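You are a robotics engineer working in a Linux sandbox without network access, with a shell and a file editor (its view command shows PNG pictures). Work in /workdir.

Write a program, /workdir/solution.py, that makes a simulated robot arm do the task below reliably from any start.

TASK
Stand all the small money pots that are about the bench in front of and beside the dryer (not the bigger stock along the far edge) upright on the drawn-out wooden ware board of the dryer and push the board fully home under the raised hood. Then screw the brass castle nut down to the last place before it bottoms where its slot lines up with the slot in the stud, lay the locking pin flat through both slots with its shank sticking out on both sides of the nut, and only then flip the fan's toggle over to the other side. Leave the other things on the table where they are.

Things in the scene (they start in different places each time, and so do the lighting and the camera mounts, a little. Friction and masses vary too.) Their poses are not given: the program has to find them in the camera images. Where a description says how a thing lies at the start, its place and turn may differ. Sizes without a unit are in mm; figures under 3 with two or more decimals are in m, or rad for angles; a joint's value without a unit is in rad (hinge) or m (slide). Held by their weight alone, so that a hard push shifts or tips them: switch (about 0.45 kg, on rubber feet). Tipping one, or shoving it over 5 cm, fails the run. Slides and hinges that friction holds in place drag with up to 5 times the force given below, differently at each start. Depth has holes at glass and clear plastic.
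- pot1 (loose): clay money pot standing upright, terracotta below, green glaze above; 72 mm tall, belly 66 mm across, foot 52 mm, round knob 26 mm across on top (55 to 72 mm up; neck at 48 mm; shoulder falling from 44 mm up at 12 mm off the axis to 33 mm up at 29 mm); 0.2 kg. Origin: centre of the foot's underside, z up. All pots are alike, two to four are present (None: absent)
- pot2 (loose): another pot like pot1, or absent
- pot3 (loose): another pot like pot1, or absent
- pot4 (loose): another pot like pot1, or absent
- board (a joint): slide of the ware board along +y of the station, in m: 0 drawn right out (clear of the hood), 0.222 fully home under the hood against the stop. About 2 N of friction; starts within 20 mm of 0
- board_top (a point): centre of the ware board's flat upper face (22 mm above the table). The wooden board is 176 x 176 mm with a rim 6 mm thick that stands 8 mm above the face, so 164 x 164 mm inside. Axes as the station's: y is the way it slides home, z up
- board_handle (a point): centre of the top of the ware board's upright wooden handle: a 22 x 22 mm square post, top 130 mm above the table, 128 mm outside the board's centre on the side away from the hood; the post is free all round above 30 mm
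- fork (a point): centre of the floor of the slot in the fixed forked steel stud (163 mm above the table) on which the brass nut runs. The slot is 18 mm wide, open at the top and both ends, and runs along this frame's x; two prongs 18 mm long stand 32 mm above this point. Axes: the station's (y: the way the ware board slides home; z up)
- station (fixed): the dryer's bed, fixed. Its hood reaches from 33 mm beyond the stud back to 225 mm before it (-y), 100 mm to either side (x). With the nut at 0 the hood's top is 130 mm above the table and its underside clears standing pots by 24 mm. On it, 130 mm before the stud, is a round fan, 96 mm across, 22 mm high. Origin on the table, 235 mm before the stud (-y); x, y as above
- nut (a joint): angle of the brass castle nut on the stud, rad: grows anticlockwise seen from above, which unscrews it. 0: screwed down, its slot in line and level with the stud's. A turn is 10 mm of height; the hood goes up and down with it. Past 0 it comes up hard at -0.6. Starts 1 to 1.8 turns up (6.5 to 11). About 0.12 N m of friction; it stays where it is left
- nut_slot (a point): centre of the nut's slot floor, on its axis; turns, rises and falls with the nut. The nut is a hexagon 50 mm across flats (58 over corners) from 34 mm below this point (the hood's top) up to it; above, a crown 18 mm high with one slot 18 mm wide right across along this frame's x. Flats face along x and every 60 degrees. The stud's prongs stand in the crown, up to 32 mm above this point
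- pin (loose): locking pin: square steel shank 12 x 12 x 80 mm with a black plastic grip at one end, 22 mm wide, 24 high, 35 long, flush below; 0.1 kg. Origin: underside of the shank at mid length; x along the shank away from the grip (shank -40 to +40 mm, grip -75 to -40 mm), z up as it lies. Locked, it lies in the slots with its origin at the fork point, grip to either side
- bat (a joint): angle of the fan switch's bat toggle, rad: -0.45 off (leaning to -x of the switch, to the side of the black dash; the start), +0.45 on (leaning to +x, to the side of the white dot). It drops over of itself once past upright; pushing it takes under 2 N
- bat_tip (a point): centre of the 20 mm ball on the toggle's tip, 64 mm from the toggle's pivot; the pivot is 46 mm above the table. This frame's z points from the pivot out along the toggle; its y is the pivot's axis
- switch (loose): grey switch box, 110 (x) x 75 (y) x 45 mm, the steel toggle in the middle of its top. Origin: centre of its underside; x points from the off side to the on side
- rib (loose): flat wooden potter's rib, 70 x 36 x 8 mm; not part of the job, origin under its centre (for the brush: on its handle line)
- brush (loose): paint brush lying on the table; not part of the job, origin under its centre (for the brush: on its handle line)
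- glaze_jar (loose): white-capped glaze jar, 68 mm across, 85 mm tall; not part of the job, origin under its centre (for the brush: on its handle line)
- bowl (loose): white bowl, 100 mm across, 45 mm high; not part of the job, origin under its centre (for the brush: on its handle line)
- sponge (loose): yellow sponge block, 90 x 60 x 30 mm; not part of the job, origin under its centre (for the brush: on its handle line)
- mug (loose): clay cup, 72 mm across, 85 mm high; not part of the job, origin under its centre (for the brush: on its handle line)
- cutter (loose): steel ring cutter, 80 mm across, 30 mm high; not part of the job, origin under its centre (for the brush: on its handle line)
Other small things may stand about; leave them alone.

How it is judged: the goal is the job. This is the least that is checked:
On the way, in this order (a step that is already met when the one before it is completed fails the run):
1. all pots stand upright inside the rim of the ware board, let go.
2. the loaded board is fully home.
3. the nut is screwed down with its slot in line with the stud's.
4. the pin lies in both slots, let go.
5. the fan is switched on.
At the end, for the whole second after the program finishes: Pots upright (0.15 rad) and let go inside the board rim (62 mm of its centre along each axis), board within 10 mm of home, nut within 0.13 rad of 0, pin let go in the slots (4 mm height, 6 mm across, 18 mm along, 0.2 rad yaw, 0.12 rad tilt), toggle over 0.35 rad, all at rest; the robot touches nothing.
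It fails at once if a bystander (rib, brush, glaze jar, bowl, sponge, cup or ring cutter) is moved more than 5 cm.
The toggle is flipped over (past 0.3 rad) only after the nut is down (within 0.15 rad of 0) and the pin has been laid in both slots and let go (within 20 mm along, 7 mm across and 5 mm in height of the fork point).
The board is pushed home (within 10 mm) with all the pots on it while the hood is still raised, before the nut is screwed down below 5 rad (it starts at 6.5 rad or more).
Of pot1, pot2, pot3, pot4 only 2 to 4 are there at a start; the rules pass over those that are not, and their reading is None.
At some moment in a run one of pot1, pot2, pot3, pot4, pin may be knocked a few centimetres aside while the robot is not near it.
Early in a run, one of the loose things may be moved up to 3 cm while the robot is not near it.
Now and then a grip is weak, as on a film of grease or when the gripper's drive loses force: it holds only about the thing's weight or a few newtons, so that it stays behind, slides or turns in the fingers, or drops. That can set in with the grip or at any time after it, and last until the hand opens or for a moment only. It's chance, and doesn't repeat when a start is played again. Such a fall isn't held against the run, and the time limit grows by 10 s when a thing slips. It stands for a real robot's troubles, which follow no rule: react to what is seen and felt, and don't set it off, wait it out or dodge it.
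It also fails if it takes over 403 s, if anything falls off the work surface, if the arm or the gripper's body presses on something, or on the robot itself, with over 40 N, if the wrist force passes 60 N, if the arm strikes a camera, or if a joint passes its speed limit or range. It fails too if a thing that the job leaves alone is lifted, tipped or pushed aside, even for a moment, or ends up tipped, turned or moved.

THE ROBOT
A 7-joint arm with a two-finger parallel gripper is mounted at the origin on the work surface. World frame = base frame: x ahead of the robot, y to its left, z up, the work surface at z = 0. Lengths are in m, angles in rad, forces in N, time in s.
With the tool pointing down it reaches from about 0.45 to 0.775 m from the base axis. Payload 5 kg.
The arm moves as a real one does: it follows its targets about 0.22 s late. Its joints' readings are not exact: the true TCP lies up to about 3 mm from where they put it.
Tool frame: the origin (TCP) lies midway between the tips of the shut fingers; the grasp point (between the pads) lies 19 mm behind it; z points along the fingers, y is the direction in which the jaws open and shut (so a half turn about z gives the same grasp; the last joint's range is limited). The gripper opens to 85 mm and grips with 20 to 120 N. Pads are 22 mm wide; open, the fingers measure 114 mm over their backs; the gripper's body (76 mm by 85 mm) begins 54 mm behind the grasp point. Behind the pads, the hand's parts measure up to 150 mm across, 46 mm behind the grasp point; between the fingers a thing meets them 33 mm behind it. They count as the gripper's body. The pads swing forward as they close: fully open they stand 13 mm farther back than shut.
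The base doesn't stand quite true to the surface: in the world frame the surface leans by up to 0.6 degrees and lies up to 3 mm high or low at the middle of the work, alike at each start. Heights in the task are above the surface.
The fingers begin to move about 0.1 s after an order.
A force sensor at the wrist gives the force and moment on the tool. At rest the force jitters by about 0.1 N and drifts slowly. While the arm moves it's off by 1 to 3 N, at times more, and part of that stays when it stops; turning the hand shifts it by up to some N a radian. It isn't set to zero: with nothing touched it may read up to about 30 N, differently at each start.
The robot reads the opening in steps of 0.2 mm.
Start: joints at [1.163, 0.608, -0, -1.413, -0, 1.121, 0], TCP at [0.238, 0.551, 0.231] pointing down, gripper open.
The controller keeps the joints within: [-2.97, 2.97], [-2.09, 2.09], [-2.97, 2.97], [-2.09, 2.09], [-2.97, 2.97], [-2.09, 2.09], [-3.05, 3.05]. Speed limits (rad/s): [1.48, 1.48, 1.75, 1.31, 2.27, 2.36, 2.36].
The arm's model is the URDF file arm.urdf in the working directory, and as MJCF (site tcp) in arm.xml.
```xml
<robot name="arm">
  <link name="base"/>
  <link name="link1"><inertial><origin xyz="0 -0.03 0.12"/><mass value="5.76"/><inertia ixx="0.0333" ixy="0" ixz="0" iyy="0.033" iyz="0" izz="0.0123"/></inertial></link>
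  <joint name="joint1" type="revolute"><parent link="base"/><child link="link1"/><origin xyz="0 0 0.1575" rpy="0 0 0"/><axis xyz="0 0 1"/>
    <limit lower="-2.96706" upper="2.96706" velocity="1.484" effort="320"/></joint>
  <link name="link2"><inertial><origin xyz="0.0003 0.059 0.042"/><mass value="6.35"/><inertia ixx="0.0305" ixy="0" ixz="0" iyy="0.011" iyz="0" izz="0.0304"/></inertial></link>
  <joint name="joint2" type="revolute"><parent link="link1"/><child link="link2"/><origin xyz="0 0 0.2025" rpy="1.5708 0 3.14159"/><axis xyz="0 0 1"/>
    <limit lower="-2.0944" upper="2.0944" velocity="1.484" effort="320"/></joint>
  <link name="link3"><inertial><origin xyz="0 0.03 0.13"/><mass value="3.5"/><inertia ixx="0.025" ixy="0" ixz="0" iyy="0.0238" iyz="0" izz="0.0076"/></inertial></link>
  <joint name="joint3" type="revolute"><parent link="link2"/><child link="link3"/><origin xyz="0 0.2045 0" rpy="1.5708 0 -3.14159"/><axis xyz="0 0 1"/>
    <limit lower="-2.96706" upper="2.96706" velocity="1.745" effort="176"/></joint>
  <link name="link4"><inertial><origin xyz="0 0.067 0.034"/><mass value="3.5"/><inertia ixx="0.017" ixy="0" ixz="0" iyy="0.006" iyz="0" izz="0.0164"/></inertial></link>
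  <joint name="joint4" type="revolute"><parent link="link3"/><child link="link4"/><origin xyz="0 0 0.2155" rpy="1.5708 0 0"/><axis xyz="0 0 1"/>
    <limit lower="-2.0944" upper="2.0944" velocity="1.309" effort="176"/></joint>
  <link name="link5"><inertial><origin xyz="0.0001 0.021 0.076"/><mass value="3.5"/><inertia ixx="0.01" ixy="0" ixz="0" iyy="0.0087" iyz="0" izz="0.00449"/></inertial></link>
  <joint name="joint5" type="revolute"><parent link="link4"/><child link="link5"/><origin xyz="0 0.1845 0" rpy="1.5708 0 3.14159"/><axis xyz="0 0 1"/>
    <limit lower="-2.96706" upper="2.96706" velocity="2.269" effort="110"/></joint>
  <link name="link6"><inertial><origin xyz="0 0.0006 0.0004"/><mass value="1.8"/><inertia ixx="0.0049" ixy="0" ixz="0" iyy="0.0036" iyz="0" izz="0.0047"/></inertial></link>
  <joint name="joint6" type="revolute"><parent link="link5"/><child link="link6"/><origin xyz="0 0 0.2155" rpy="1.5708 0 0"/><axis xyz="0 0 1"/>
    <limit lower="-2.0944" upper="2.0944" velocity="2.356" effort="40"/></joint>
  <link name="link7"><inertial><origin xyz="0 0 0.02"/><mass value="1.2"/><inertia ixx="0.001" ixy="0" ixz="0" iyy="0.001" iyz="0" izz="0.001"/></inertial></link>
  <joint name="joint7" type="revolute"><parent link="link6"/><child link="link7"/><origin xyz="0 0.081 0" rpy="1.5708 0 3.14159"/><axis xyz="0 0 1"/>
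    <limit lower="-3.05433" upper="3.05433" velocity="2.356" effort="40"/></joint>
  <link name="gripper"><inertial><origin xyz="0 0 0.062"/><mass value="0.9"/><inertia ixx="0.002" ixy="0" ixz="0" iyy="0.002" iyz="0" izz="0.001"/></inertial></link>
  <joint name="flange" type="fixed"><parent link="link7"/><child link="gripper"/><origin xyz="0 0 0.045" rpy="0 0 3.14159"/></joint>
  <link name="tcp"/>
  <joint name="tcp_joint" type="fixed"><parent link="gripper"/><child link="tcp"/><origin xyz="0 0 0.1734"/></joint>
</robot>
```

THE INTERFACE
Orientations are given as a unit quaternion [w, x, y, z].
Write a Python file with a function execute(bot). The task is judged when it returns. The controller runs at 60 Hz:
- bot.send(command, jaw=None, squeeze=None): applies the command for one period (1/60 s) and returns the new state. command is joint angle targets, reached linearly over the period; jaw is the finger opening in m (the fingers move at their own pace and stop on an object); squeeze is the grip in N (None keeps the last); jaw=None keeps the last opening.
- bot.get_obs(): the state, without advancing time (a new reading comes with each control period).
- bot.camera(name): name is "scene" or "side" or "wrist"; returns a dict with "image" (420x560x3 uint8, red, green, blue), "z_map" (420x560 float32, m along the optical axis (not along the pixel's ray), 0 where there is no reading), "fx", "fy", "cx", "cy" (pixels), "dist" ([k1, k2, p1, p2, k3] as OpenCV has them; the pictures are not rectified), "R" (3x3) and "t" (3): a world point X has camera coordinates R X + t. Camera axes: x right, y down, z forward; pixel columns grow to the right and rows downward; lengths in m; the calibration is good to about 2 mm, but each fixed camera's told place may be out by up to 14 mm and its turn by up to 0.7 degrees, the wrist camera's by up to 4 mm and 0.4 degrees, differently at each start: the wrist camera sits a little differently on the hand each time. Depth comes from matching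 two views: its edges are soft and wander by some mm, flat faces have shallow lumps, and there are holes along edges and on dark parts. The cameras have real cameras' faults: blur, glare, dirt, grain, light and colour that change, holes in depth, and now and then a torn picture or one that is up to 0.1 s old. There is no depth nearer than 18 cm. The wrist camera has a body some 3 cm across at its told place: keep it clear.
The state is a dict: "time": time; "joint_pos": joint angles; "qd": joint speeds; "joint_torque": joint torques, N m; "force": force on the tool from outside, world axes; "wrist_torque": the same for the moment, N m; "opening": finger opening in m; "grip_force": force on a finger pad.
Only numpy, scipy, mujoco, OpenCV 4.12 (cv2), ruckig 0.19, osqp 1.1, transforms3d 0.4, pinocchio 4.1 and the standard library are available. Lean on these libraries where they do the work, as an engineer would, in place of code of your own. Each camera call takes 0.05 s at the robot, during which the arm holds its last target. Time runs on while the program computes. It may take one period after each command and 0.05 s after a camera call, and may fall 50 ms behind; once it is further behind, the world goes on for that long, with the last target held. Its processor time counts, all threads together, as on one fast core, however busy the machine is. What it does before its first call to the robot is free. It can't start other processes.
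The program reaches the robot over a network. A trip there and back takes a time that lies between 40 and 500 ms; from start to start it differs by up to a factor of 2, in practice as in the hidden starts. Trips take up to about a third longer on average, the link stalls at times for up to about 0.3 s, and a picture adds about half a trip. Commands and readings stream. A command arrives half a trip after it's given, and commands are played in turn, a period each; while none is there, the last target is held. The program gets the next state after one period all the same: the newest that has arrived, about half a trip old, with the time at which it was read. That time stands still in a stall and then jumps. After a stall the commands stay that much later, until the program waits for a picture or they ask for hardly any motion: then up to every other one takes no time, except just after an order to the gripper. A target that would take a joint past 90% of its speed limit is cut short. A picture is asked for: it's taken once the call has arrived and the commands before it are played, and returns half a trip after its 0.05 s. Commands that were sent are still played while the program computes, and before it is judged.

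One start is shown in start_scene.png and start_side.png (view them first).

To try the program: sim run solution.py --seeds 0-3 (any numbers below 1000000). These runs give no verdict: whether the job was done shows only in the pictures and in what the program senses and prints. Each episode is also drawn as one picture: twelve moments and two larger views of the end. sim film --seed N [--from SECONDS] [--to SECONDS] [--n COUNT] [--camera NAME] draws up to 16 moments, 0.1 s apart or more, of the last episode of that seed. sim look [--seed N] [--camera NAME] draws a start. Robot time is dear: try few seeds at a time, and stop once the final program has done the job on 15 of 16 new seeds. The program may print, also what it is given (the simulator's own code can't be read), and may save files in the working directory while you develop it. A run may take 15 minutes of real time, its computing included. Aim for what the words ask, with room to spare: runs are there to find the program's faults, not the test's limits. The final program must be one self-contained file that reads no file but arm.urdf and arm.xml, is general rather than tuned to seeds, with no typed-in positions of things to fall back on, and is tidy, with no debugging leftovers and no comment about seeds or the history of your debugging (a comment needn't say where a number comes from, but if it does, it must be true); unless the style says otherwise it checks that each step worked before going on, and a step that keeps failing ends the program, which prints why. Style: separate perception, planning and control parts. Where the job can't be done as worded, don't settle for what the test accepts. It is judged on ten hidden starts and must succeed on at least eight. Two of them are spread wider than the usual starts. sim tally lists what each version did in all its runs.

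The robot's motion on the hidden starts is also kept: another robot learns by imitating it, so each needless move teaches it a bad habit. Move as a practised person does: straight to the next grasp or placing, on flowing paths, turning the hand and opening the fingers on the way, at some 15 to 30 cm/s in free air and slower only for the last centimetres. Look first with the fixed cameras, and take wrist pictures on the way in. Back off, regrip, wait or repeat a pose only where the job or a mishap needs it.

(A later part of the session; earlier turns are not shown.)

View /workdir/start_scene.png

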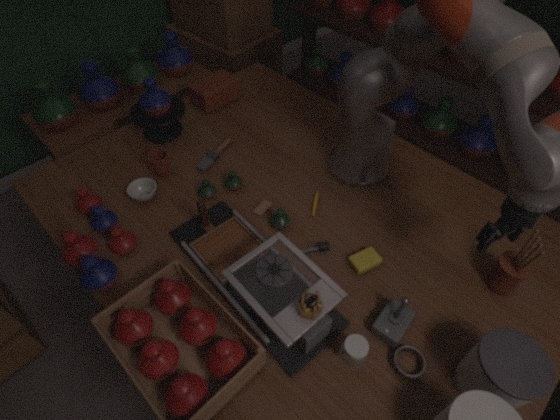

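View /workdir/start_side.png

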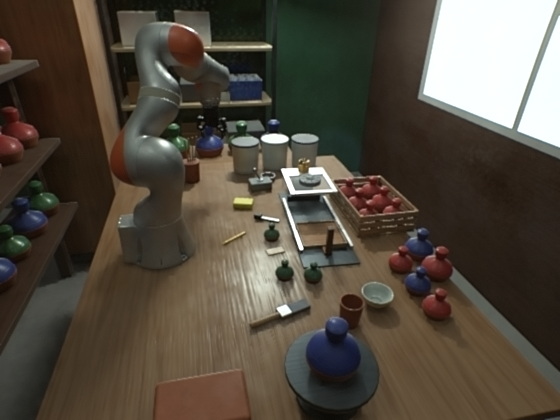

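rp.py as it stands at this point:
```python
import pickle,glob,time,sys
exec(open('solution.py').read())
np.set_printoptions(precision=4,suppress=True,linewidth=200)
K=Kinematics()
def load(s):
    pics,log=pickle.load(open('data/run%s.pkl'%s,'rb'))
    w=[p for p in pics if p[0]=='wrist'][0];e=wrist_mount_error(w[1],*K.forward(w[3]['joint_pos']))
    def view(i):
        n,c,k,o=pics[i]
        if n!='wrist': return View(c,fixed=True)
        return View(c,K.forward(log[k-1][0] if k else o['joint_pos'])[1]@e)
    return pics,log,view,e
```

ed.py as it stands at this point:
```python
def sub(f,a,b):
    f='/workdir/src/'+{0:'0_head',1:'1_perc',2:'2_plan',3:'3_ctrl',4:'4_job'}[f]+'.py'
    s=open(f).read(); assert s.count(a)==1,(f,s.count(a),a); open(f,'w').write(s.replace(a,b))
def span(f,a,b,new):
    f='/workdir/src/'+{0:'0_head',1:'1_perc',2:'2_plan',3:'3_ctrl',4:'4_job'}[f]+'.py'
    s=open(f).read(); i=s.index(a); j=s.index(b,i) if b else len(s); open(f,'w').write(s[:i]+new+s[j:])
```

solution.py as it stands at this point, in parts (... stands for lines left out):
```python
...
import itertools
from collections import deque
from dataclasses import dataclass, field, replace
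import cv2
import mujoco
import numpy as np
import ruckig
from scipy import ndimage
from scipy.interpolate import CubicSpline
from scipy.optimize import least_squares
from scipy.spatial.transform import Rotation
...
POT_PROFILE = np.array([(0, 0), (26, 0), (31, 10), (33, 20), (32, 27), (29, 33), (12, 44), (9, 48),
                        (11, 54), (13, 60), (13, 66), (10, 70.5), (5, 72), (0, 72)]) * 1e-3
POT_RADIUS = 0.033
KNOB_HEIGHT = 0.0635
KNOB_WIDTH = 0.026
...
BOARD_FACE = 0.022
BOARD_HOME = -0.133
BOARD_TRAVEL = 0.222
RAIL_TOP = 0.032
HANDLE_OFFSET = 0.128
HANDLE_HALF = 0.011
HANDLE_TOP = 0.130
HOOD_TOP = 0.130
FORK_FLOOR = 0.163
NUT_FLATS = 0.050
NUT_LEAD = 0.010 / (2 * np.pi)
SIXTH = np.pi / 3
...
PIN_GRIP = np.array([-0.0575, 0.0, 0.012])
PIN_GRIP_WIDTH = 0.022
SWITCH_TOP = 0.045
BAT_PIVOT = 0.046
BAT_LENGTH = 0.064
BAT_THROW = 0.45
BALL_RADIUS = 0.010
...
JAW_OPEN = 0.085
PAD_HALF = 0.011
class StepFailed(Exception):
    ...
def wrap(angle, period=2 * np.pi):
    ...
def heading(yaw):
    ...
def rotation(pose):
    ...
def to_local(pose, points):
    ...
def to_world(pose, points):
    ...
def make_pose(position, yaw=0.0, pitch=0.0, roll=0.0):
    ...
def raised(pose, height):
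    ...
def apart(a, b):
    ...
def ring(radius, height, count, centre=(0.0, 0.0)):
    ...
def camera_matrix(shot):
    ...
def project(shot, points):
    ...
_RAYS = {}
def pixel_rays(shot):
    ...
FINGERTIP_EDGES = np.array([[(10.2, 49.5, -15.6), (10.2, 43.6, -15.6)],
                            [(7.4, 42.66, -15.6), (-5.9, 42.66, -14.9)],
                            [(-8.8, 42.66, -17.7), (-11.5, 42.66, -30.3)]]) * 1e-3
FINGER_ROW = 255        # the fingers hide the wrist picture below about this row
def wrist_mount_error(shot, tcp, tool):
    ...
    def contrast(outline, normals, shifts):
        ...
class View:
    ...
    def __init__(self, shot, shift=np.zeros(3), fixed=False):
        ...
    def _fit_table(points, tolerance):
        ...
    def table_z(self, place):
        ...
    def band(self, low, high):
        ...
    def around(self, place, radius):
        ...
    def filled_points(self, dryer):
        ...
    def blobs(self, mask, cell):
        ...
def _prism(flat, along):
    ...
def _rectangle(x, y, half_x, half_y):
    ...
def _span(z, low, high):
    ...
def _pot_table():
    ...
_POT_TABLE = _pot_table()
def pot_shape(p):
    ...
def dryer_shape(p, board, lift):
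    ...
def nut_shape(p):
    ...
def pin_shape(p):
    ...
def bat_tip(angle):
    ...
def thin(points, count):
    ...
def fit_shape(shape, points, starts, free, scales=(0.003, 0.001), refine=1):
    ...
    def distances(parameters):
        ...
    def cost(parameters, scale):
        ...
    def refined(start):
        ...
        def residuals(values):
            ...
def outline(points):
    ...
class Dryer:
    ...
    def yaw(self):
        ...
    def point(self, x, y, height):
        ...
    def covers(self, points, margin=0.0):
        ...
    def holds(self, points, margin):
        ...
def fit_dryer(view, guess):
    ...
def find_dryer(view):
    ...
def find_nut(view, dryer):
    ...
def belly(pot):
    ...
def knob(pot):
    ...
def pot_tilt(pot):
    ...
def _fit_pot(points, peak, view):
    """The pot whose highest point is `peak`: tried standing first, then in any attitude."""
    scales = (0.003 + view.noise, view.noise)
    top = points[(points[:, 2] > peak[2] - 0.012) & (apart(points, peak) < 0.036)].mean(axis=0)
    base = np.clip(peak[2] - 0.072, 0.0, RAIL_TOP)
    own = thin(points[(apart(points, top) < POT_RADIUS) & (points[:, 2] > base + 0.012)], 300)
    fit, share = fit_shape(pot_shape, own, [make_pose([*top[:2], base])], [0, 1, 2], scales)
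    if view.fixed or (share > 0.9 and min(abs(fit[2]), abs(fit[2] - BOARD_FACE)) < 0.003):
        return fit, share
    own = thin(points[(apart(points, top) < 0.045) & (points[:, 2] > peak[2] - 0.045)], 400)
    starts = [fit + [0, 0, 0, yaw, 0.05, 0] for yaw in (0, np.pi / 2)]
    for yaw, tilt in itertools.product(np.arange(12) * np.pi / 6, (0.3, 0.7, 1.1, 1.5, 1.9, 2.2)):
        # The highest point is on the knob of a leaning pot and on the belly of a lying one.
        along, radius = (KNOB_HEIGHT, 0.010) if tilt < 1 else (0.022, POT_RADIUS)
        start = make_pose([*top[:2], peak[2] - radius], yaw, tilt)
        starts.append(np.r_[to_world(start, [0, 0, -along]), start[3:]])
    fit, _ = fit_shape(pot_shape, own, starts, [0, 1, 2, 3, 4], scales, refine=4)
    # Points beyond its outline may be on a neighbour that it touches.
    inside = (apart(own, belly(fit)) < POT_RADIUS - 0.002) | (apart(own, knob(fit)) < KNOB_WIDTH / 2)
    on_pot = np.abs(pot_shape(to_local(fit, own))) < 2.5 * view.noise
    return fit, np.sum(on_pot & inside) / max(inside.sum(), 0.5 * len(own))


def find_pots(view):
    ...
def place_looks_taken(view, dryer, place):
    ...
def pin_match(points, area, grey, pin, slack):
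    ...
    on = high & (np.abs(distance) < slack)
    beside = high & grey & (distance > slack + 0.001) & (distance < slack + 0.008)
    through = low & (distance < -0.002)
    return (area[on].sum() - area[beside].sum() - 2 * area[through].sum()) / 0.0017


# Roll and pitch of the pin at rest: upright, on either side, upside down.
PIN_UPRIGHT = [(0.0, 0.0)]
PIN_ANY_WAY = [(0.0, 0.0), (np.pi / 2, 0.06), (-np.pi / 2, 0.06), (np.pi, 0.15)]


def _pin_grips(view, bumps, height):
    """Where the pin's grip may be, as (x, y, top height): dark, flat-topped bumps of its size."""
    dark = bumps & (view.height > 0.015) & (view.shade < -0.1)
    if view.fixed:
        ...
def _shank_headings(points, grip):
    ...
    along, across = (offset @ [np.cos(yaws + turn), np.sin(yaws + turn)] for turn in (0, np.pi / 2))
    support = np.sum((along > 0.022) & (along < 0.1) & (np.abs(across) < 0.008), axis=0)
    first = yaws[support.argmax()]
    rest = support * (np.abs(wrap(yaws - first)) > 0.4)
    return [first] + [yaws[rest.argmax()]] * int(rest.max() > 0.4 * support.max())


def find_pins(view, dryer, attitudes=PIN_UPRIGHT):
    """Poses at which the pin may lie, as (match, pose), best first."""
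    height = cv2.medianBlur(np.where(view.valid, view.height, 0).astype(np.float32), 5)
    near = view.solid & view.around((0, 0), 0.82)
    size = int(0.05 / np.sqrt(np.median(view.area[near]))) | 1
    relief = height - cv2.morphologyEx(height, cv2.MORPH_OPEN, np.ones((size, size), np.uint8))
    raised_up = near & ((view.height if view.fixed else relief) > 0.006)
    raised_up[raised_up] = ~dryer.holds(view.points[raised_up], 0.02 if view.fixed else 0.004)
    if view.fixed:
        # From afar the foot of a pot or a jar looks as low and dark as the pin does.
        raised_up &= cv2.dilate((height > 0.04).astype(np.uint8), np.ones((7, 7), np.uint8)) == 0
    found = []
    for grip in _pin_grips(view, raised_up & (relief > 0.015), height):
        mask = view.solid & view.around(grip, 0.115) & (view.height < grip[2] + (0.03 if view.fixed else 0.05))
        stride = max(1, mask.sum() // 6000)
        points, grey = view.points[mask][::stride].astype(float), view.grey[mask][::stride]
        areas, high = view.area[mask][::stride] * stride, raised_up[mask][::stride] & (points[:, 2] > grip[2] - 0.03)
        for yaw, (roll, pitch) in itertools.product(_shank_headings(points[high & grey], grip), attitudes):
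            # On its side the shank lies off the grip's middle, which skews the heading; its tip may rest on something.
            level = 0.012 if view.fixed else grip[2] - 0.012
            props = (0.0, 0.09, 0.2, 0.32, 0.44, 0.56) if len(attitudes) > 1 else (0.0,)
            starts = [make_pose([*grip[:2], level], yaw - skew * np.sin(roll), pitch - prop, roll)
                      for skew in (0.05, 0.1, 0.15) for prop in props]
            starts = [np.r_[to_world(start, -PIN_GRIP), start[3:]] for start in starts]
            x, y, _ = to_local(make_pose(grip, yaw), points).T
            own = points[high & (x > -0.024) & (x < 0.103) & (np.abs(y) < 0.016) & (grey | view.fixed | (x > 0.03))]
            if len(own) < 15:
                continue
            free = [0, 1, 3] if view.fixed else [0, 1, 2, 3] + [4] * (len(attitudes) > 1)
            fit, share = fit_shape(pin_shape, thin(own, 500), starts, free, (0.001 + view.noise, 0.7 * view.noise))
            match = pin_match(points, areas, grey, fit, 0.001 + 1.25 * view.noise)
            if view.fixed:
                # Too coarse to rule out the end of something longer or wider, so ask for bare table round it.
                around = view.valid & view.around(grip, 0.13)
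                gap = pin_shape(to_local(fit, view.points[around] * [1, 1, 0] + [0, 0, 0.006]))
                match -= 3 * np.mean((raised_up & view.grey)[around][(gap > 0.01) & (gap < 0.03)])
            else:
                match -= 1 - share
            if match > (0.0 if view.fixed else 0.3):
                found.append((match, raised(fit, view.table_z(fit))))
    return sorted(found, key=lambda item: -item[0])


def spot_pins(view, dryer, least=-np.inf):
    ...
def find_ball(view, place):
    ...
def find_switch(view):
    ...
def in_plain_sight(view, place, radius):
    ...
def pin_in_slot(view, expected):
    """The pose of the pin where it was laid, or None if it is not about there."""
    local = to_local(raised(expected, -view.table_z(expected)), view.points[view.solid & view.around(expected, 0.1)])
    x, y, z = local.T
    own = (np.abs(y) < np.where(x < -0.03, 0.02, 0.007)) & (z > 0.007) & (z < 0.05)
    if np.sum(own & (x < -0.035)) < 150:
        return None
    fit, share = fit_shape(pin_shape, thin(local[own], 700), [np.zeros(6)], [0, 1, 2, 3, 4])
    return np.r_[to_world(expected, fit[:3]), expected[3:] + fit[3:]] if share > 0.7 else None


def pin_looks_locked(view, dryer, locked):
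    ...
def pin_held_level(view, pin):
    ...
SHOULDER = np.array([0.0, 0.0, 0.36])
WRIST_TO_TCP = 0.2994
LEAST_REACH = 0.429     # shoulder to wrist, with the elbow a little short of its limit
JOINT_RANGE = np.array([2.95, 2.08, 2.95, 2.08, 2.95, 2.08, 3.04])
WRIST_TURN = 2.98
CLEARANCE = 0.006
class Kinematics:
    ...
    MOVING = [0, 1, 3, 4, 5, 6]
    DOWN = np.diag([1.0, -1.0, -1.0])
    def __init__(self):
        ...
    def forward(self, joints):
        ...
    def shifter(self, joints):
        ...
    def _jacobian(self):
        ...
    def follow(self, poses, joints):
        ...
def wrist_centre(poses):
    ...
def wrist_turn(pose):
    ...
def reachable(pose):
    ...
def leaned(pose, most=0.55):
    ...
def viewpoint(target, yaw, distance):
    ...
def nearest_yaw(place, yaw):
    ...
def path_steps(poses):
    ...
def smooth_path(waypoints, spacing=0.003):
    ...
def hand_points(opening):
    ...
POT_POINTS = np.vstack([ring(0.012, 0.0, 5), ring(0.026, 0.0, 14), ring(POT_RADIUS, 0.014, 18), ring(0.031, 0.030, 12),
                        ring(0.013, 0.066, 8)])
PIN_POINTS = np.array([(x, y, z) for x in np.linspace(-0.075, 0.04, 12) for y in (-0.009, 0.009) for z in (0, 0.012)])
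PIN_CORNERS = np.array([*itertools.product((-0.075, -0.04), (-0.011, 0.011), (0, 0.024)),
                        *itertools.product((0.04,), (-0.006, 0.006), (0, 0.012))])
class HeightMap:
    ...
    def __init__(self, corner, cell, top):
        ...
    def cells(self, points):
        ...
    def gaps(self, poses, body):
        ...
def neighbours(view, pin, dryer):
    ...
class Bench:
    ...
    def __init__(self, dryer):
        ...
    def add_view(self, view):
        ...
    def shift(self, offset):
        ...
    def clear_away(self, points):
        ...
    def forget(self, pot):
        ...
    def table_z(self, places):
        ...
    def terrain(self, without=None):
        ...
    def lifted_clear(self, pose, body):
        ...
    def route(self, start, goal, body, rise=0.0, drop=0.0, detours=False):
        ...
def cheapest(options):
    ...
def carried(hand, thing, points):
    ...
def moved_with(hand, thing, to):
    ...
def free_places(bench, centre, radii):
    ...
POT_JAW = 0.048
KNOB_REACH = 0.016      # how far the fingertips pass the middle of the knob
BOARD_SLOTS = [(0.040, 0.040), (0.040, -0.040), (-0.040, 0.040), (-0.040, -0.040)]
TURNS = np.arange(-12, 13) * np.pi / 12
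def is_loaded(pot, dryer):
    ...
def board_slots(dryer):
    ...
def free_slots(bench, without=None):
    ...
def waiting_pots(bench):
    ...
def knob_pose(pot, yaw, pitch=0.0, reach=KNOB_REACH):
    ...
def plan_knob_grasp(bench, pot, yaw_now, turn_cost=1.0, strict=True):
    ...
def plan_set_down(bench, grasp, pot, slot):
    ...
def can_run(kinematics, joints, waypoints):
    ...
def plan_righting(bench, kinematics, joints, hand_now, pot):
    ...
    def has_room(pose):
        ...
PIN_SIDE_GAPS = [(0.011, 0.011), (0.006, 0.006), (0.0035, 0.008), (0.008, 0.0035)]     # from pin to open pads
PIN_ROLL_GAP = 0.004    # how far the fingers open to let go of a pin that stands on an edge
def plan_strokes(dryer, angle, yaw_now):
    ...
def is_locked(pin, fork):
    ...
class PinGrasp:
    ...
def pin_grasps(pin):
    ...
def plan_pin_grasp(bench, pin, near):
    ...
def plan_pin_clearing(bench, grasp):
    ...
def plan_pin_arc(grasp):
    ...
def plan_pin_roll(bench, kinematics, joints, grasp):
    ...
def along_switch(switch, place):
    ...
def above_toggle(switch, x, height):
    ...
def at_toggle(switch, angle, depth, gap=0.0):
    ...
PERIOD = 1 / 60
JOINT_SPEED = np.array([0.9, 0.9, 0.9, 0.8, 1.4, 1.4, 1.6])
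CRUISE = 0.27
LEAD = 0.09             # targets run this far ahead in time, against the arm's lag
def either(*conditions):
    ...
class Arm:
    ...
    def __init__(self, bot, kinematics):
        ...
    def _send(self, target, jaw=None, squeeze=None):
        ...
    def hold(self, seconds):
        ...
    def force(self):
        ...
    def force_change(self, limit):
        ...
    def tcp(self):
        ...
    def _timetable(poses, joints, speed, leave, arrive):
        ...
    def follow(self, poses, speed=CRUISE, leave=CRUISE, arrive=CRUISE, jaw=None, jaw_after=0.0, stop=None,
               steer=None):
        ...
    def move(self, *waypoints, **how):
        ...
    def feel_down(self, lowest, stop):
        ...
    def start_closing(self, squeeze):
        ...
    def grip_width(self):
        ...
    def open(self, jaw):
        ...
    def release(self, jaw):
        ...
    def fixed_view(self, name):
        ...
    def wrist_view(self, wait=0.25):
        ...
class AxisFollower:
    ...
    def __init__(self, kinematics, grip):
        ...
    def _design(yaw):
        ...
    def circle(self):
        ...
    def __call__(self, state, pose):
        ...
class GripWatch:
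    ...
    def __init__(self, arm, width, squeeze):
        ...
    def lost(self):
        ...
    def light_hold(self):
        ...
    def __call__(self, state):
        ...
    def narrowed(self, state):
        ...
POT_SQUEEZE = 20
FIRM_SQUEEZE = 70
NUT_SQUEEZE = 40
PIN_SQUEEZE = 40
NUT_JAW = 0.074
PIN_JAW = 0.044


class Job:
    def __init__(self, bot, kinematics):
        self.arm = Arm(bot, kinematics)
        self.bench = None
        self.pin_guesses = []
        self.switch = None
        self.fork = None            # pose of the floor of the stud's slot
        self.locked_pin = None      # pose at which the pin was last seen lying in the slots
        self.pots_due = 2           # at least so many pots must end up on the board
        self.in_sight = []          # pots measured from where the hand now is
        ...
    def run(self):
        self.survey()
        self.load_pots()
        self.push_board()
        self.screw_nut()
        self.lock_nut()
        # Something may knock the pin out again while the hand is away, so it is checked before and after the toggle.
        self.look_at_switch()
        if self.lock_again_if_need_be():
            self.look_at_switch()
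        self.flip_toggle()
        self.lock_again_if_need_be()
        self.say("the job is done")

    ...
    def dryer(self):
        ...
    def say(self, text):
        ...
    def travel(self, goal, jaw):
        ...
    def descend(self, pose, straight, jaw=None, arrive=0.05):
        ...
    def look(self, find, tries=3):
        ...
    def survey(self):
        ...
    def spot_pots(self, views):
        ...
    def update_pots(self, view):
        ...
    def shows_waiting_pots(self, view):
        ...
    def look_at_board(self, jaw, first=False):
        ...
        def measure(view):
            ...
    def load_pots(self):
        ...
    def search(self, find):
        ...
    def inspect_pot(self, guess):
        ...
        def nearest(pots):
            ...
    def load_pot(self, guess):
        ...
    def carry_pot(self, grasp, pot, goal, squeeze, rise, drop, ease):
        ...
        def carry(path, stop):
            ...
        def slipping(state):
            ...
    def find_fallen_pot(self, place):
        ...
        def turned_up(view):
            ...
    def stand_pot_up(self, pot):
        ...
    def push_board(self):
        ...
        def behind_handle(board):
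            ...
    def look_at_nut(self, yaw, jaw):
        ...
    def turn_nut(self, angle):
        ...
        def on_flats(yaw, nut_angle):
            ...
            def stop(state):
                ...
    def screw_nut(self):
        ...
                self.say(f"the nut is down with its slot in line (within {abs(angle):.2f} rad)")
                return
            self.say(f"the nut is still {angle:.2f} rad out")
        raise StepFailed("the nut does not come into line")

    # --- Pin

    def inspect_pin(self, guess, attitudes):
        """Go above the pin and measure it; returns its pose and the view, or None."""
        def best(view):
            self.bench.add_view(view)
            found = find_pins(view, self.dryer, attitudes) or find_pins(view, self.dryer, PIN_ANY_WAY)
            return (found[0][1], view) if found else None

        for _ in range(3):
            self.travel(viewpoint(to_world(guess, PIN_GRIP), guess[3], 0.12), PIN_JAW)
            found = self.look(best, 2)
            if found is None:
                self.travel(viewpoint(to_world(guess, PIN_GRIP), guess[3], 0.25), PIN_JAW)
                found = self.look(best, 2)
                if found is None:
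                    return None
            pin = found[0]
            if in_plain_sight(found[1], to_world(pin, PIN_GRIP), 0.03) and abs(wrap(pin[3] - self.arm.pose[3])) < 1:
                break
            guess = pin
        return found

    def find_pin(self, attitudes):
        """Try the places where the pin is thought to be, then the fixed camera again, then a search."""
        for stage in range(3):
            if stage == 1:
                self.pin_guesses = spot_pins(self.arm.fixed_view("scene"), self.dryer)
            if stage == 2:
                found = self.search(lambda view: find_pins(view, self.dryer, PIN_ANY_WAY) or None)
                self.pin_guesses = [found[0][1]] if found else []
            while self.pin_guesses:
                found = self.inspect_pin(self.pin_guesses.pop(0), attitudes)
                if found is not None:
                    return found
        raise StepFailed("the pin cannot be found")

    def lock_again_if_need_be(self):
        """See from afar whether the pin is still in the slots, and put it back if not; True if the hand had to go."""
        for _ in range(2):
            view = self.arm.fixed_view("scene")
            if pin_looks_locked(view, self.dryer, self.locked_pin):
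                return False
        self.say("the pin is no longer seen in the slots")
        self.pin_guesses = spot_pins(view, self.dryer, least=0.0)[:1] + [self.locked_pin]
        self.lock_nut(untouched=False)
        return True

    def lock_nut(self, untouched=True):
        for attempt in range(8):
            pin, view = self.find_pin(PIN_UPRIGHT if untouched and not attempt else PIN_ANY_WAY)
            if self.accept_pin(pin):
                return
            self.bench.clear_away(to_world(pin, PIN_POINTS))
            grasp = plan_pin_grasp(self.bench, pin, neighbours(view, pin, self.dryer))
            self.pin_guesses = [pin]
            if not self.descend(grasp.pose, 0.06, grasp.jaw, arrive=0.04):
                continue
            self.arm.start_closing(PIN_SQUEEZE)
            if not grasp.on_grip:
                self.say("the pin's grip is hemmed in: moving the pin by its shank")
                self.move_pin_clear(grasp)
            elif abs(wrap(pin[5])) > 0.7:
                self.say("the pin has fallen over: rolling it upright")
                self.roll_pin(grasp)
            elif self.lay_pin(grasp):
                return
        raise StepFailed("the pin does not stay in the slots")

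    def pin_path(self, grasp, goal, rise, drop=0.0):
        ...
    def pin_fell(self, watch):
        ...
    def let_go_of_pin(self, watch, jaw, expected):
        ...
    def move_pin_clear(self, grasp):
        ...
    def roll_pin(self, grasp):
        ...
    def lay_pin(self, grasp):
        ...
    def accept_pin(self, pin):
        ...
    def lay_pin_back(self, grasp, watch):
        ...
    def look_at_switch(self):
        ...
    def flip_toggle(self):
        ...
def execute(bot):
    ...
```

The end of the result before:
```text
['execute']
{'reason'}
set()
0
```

```bash
cd /workdir && python3 - <<'E'
from rp import *
for s in (0,1,2,3,4,9,10,11,12,13,14,15,16,17,18,19,40,41,42,43,44):
    pics,log,view,e=load(s)
    d=fit_dryer(view(3),find_dryer(view(0)));d=replace(d,board=BOARD_HOME,lift=0)
    for i,p in enumerate(pics):
        o=p[3]
        if p[0]=='wrist' and abs(o['opening']-.044)<.001 and K.forward(o['joint_pos'])[0][2]<0.16:
            v=view(i);t=time.time();a=find_pins(v,d);t1=time.time();b=find_pins(v,d,PIN_ANY_WAY);t2=time.time()
            if a and b: print(s,i,'%.2f %.2f'%(t1-t,t2-t1),[(round(float(m),2),round(float(q[5]),1)) for m,q in b][:3],((b[0][1]-a[0][1])*1000).round(1))
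            else: print(s,i,a,b)
            break
E
```

```text
0 12 0.04 0.10 [(0.95, 0.0), (0.56, 1.6), (0.53, -1.6)] [ 0.1  0.   0.  -0.2 -1.2  0. ]
1 12 0.02 0.05 [(0.95, 0.0)] [-0.  -0.  -0.   0.5  0.1  0. ]
2 11 0.02 0.04 [(0.92, 0.0), (0.5, 1.6), (0.42, -1.6)] [-0.  -0.  -0.   0.   1.3  0. ]
3 11 0.02 0.04 [(0.91, 0.0), (0.49, 1.6), (0.47, -1.6)] [ 0.  -0.   0.  -0.3 -1.9  0. ]
4 13 0.02 0.04 [(0.91, 0.0), (0.5, 1.6), (0.48, -1.6)] [ 0.1  0.   0.   0.8 -2.7  0. ]
9 12 0.02 0.04 [(1.0, 0.0), (0.57, -1.6), (0.54, 1.6)] [ 0.   0.   0.   0.4 -1.8  0. ]
10 14 0.02 0.05 [(0.96, 0.0), (0.6, -1.6), (0.53, 1.6)] [ 0.1 -0.   0.   0.1 -2.4  0. ]
11 14 0.02 0.04 [(0.95, 0.0), (0.58, 1.6), (0.56, -1.6)] [ 0.  -0.   0.   0.  -0.2  0. ]
12 12 0.02 0.04 [(0.92, 0.0), (0.49, -1.6), (0.41, 1.6)] [ 0.   0.   0.   0.1 -2.   0. ]
13 11 0.02 0.04 [(0.94, 0.0), (0.55, 1.6), (0.51, -1.6)] [-0.   0.  -0.1 -0.7  2.2  0. ]
14 11 0.02 0.04 [(0.93, 0.0), (0.51, -1.6), (0.44, 1.6)] [ 0.   0.   0.   0.1 -2.1  0. ]
15 11 0.02 0.04 [(0.95, 0.0), (0.57, -1.6), (0.44, 1.6)] [-0.  -0.  -0.   0.   0.8  0. ]
16 11 0.02 0.04 [(0.93, 0.0)] [-0.  -0.  -0.1 -0.3  3.6  0. ]
17 12 0.03 0.08 [(0.94, 0.0), (0.54, -1.6), (0.47, 1.6)] [-0.  -0.  -0.   0.1  1.5  0. ]
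18 14 0.02 0.04 [(0.98, 0.0), (0.58, -1.6), (0.54, 1.6)] [ 0.   0.   0.  -0.  -0.9  0. ]
19 11 0.02 0.04 [(1.02, 0.0), (0.62, 1.6), (0.5, -1.6)] [-0.   0.  -0.   0.   0.4  0. ]
40 13 0.02 0.04 [(0.93, 0.0), (0.56, -1.6), (0.5, 1.6)] [ -0.2   0.    0.1 -59.1  -3.2   0. ]
41 11 0.02 0.04 [(0.98, 0.0), (0.6, 1.6), (0.6, -1.6)] [ 0.2  0.1  0.1  2.1 -4.3  0. ]
42 14 0.03 0.09 [(0.97, 0.0), (0.56, -1.6), (0.51, 1.6)] [ 0.  -0.   0.  -0.1 -2.4  0. ]
43 14 0.02 0.04 [(0.96, 0.0), (0.61, 1.6), (0.59, -1.6)] [ 0.1 -0.   0.1 -2.3 -5.1  0. ]
44 12 0.02 0.04 [(0.95, 0.0), (0.56, -1.6), (0.42, 1.6)] [ 0.   0.   0.  -3.8 -1.1  0. ]
```

```bash
cd /workdir && python3 - <<'E'
from rp import *
pics,log,view,e=load(40)
d=fit_dryer(view(3),find_dryer(view(0)));d=replace(d,board=BOARD_HOME,lift=0)
v=view(13);a=find_pins(v,d);b=find_pins(v,d,PIN_ANY_WAY);print(a,b[0])
im=np.ascontiguousarray(pics[13][1]['image'][...,::-1]);im=cv2.resize(im,None,fx=2,fy=2)
for r,c in((a,(0,0,255)),(b,(0,255,0))):
    for u in project(v.shot,to_world(r[0][1],PIN_CORNERS)): cv2.circle(im,tuple((2*u).astype(int).tolist()),2,c,-1)
cv2.imwrite('o.png',im[:500,300:900])
E
```

View /workdir/o.png

```text
[(np.float64(0.9338729834546153), array([0.4253, 0.1555, 0.0021, 5.9945, 0.    , 0.    ]))] (np.float64(0.9335241771607633), array([ 0.4251,  0.1556,  0.0021,  5.9354, -0.0032,  0.    ]))
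```

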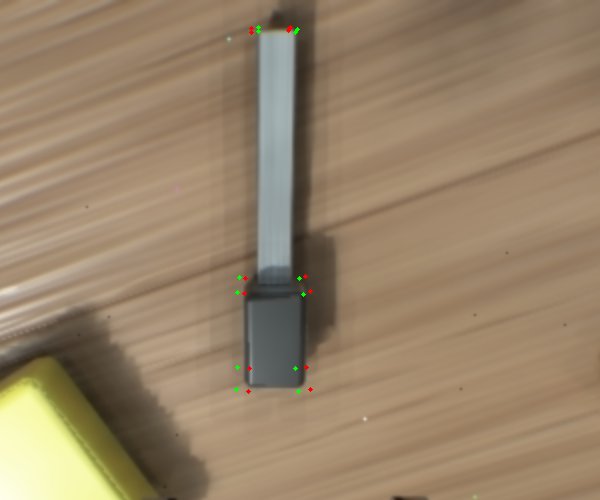

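```bash
cd /workdir && python3 - <<'E'
from ed import *
sub(1,'''PIN_UPRIGHT = [(0.0, 0.0)]
PIN_ANY_WAY = [''','''PIN_ATTITUDES = [''')
sub(1,'''def find_pins(view, dryer, attitudes=PIN_UPRIGHT):
    """Poses at which the pin may lie, as (match, pose), best first."""
''','''def find_pins(view, dryer):
    """Poses at which the pin may lie, as (match, pose), best first.  Only the wrist camera tells which side is up."""
    attitudes = PIN_ATTITUDES[:1] if view.fixed else PIN_ATTITUDES
''')
sub(1,'props = (0.0, 0.09, 0.2, 0.32, 0.44, 0.56) if len(attitudes) > 1 else (0.0,)','props = (0.0,) if view.fixed else (0.0, 0.09, 0.2, 0.32, 0.44, 0.56)')
sub(1,'[0, 1, 2, 3] + [4] * (len(attitudes) > 1)','[0, 1, 2, 3, 4]')
sub(4,'def inspect_pin(self, guess, attitudes)','def inspect_pin(self, guess)')
sub(4,'find_pins(view, self.dryer, attitudes) or find_pins(view, self.dryer, PIN_ANY_WAY)','find_pins(view, self.dryer)')
sub(4,'def find_pin(self, attitudes)','def find_pin(self)')
sub(4,'find_pins(view, self.dryer, PIN_ANY_WAY) or None','find_pins(view, self.dryer) or None')
sub(4,'self.pin_guesses.pop(0), attitudes)','self.pin_guesses.pop(0))')
sub(4,'self.lock_nut(untouched=False)','self.lock_nut()')
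sub(4,'''    def lock_nut(self, untouched=True):
        for attempt in range(8):
            pin, view = self.find_pin(PIN_UPRIGHT if untouched and not attempt else PIN_ANY_WAY)''','''    def lock_nut(self):
        for _ in range(8):
            pin, view = self.find_pin()''')
sub(4,'''class Job:
''','''class Job:
    """The steps of the job in their order, each with its check and what is done after a mishap."""

''')
E
cat src/[0-4]_*.py > solution.py; grep -n 'PIN_ANY\|PIN_UPR' solution.py; awk 'length>120' solution.py; md5sum solution.py
cat > ends.py <<'E'
import sys,glob,os,cv2,numpy as np
rows=[]
for s in sys.argv[1:]:
    im=cv2.imread(max(glob.glob('pics/film_*_%s.png'%s),key=os.path.getmtime))
    a=cv2.resize(im[:225,:300],None,fx=2,fy=2,interpolation=cv2.INTER_CUBIC);cv2.putText(a,s,(500,40),0,1.2,(255,0,255),3)
    rows.append(np.hstack([a[:,:540],cv2.resize(im[450:675,900:],None,fx=2,fy=2,interpolation=cv2.INTER_CUBIC)[:,:480],cv2.resize(im[675+130:675+355,600+180:600+440],None,fx=2,fy=2,interpolation=cv2.INTER_CUBIC),im[675:,140:500]]))
cv2.imwrite('o.png',np.vstack(rows))
E
sim run solution.py --seeds 1000-1003 | grep -v 'drawn, picture\|  printed:'; sim tally | tail -2; python3 ends.py 1000 1001 1002 1003
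```

View /workdir/o.png

```text
da5d6f986927c2c8be2e742188715bc8  solution.py
seed 1000: ran (75.99 s, 1.71 s of it while the program computed)
  peaks (forces smoothed over 0.04 s; joint_speed as a share of its limit): {'wrist_N': 18.47, 'joint_speed': 0.68}
       0.0 s  found the dryer and 4 pots
      11.2 s  set a pot on the board
      18.5 s  set a pot on the board
      25.2 s  set a pot on the board
      32.8 s  set a pot on the board
      34.9 s  4 pots stand on the board
      41.8 s  the board is home (within 0.2 mm)
      58.3 s  the nut is down with its slot in line (within 0.01 rad)
      68.0 s  the pin lies in both slots (within 1.0 mm)
      74.1 s  the fan is on (toggle at 0.44 rad)
      74.1 s  the job is done
seed 1001: ran (64.02 s, 0.65 s of it while the program computed)
  peaks (forces smoothed over 0.04 s; joint_speed as a share of its limit): {'wrist_N': 23.96, 'joint_speed': 0.68}
       0.0 s  found the dryer and 2 pots
      11.4 s  set a pot on the board
      18.1 s  set a pot on the board
      20.1 s  2 pots stand on the board
      28.0 s  the board is home (within 0.2 mm)
      45.0 s  the nut is down with its slot in line (within 0.03 rad)
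      55.2 s  the pin lies in both slots (within 1.1 mm)
      61.8 s  the fan is on (toggle at 0.44 rad)
      61.8 s  the job is done
seed 1002: ran (74.79 s, 1.62 s of it while the program computed)
  peaks (forces smoothed over 0.04 s; joint_speed as a share of its limit): {'wrist_N': 21.38, 'joint_speed': 0.68}
       0.0 s  found the dryer and 4 pots
      11.3 s  set a pot on the board
      18.6 s  set a pot on the board
      25.4 s  set a pot on the board
      32.1 s  set a pot on the board
      35.1 s  4 pots stand on the board
      42.0 s  the board is home (within 0.3 mm)
      56.5 s  the nut is down with its slot in line (within 0.01 rad)
      66.3 s  the pin lies in both slots (within 2.2 mm)
      72.8 s  the fan is on (toggle at 0.45 rad)
      72.8 s  the job is done
seed 1003: ran (85.21 s, 1.99 s of it while the program computed)
  peaks (forces smoothed over 0.04 s; joint_speed as a share of its limit): {'wrist_N': 18.36, 'joint_speed': 0.68}
       0.0 s  found the dryer and 4 pots
      10.6 s  the pot has slid in the fingers
      12.4 s  set a pot on the board
      20.9 s  set a pot on the board
      27.1 s  there is no pot where one was expected
      33.1 s  set a pot on the board
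      40.7 s  set a pot on the board
      42.2 s  4 pots stand on the board
      48.8 s  the board is home (within 0.5 mm)
      66.8 s  the nut is down with its slot in line (within 0.02 rad)
      76.7 s  the pin lies in both slots (within 0.7 mm)
      83.2 s  the fan is on (toggle at 0.46 rad)
      83.2 s  the job is done
4 run
version 23, dev.py: 4 runs, on seeds 10-11,18,44; peak wrist force 24 N, highest fall 0 mm, largest shift of a thing to be left alone 0 mm
version 24, solution.py as it stands: 4 runs, on seeds 1000-1003; peak wrist force 24 N, highest fall 0 mm, largest shift of a thing to be left alone 0 mm
```

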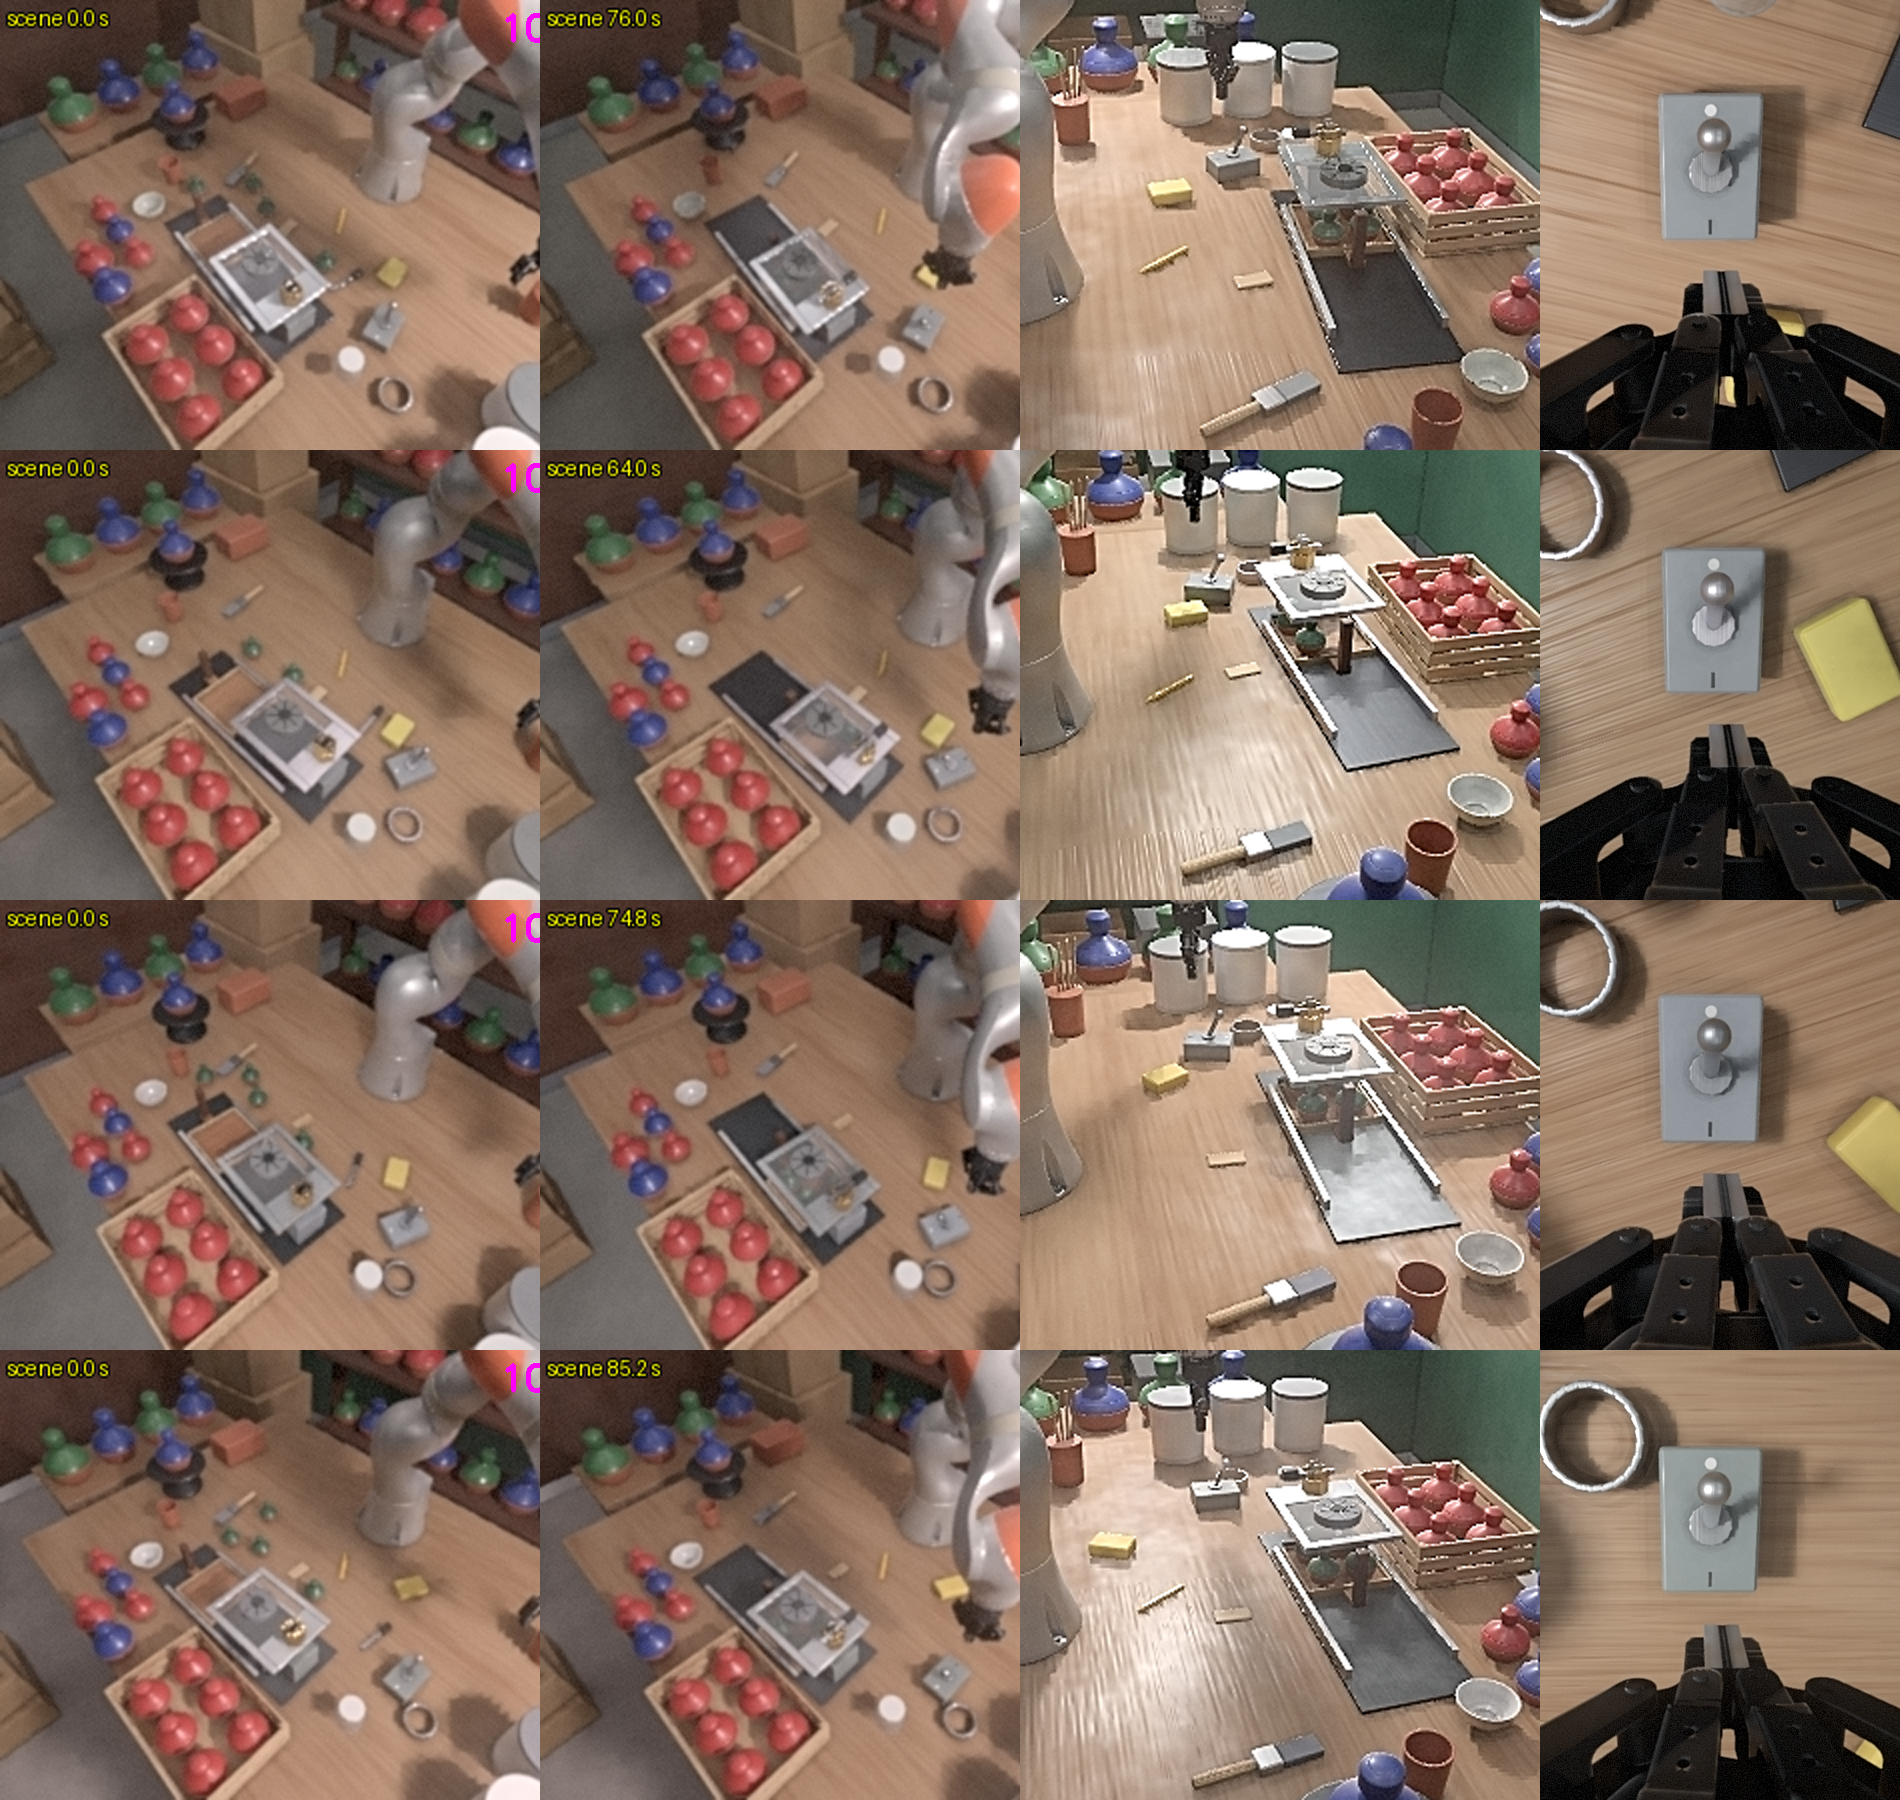

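```bash
cd /workdir && sim film --seed 1003 --from 21.5 --to 29 --n 16 --camera wrist
```

View /workdir/pics/part_16_1003.png

```text
picture: /workdir/pics/part_16_1003.png
```

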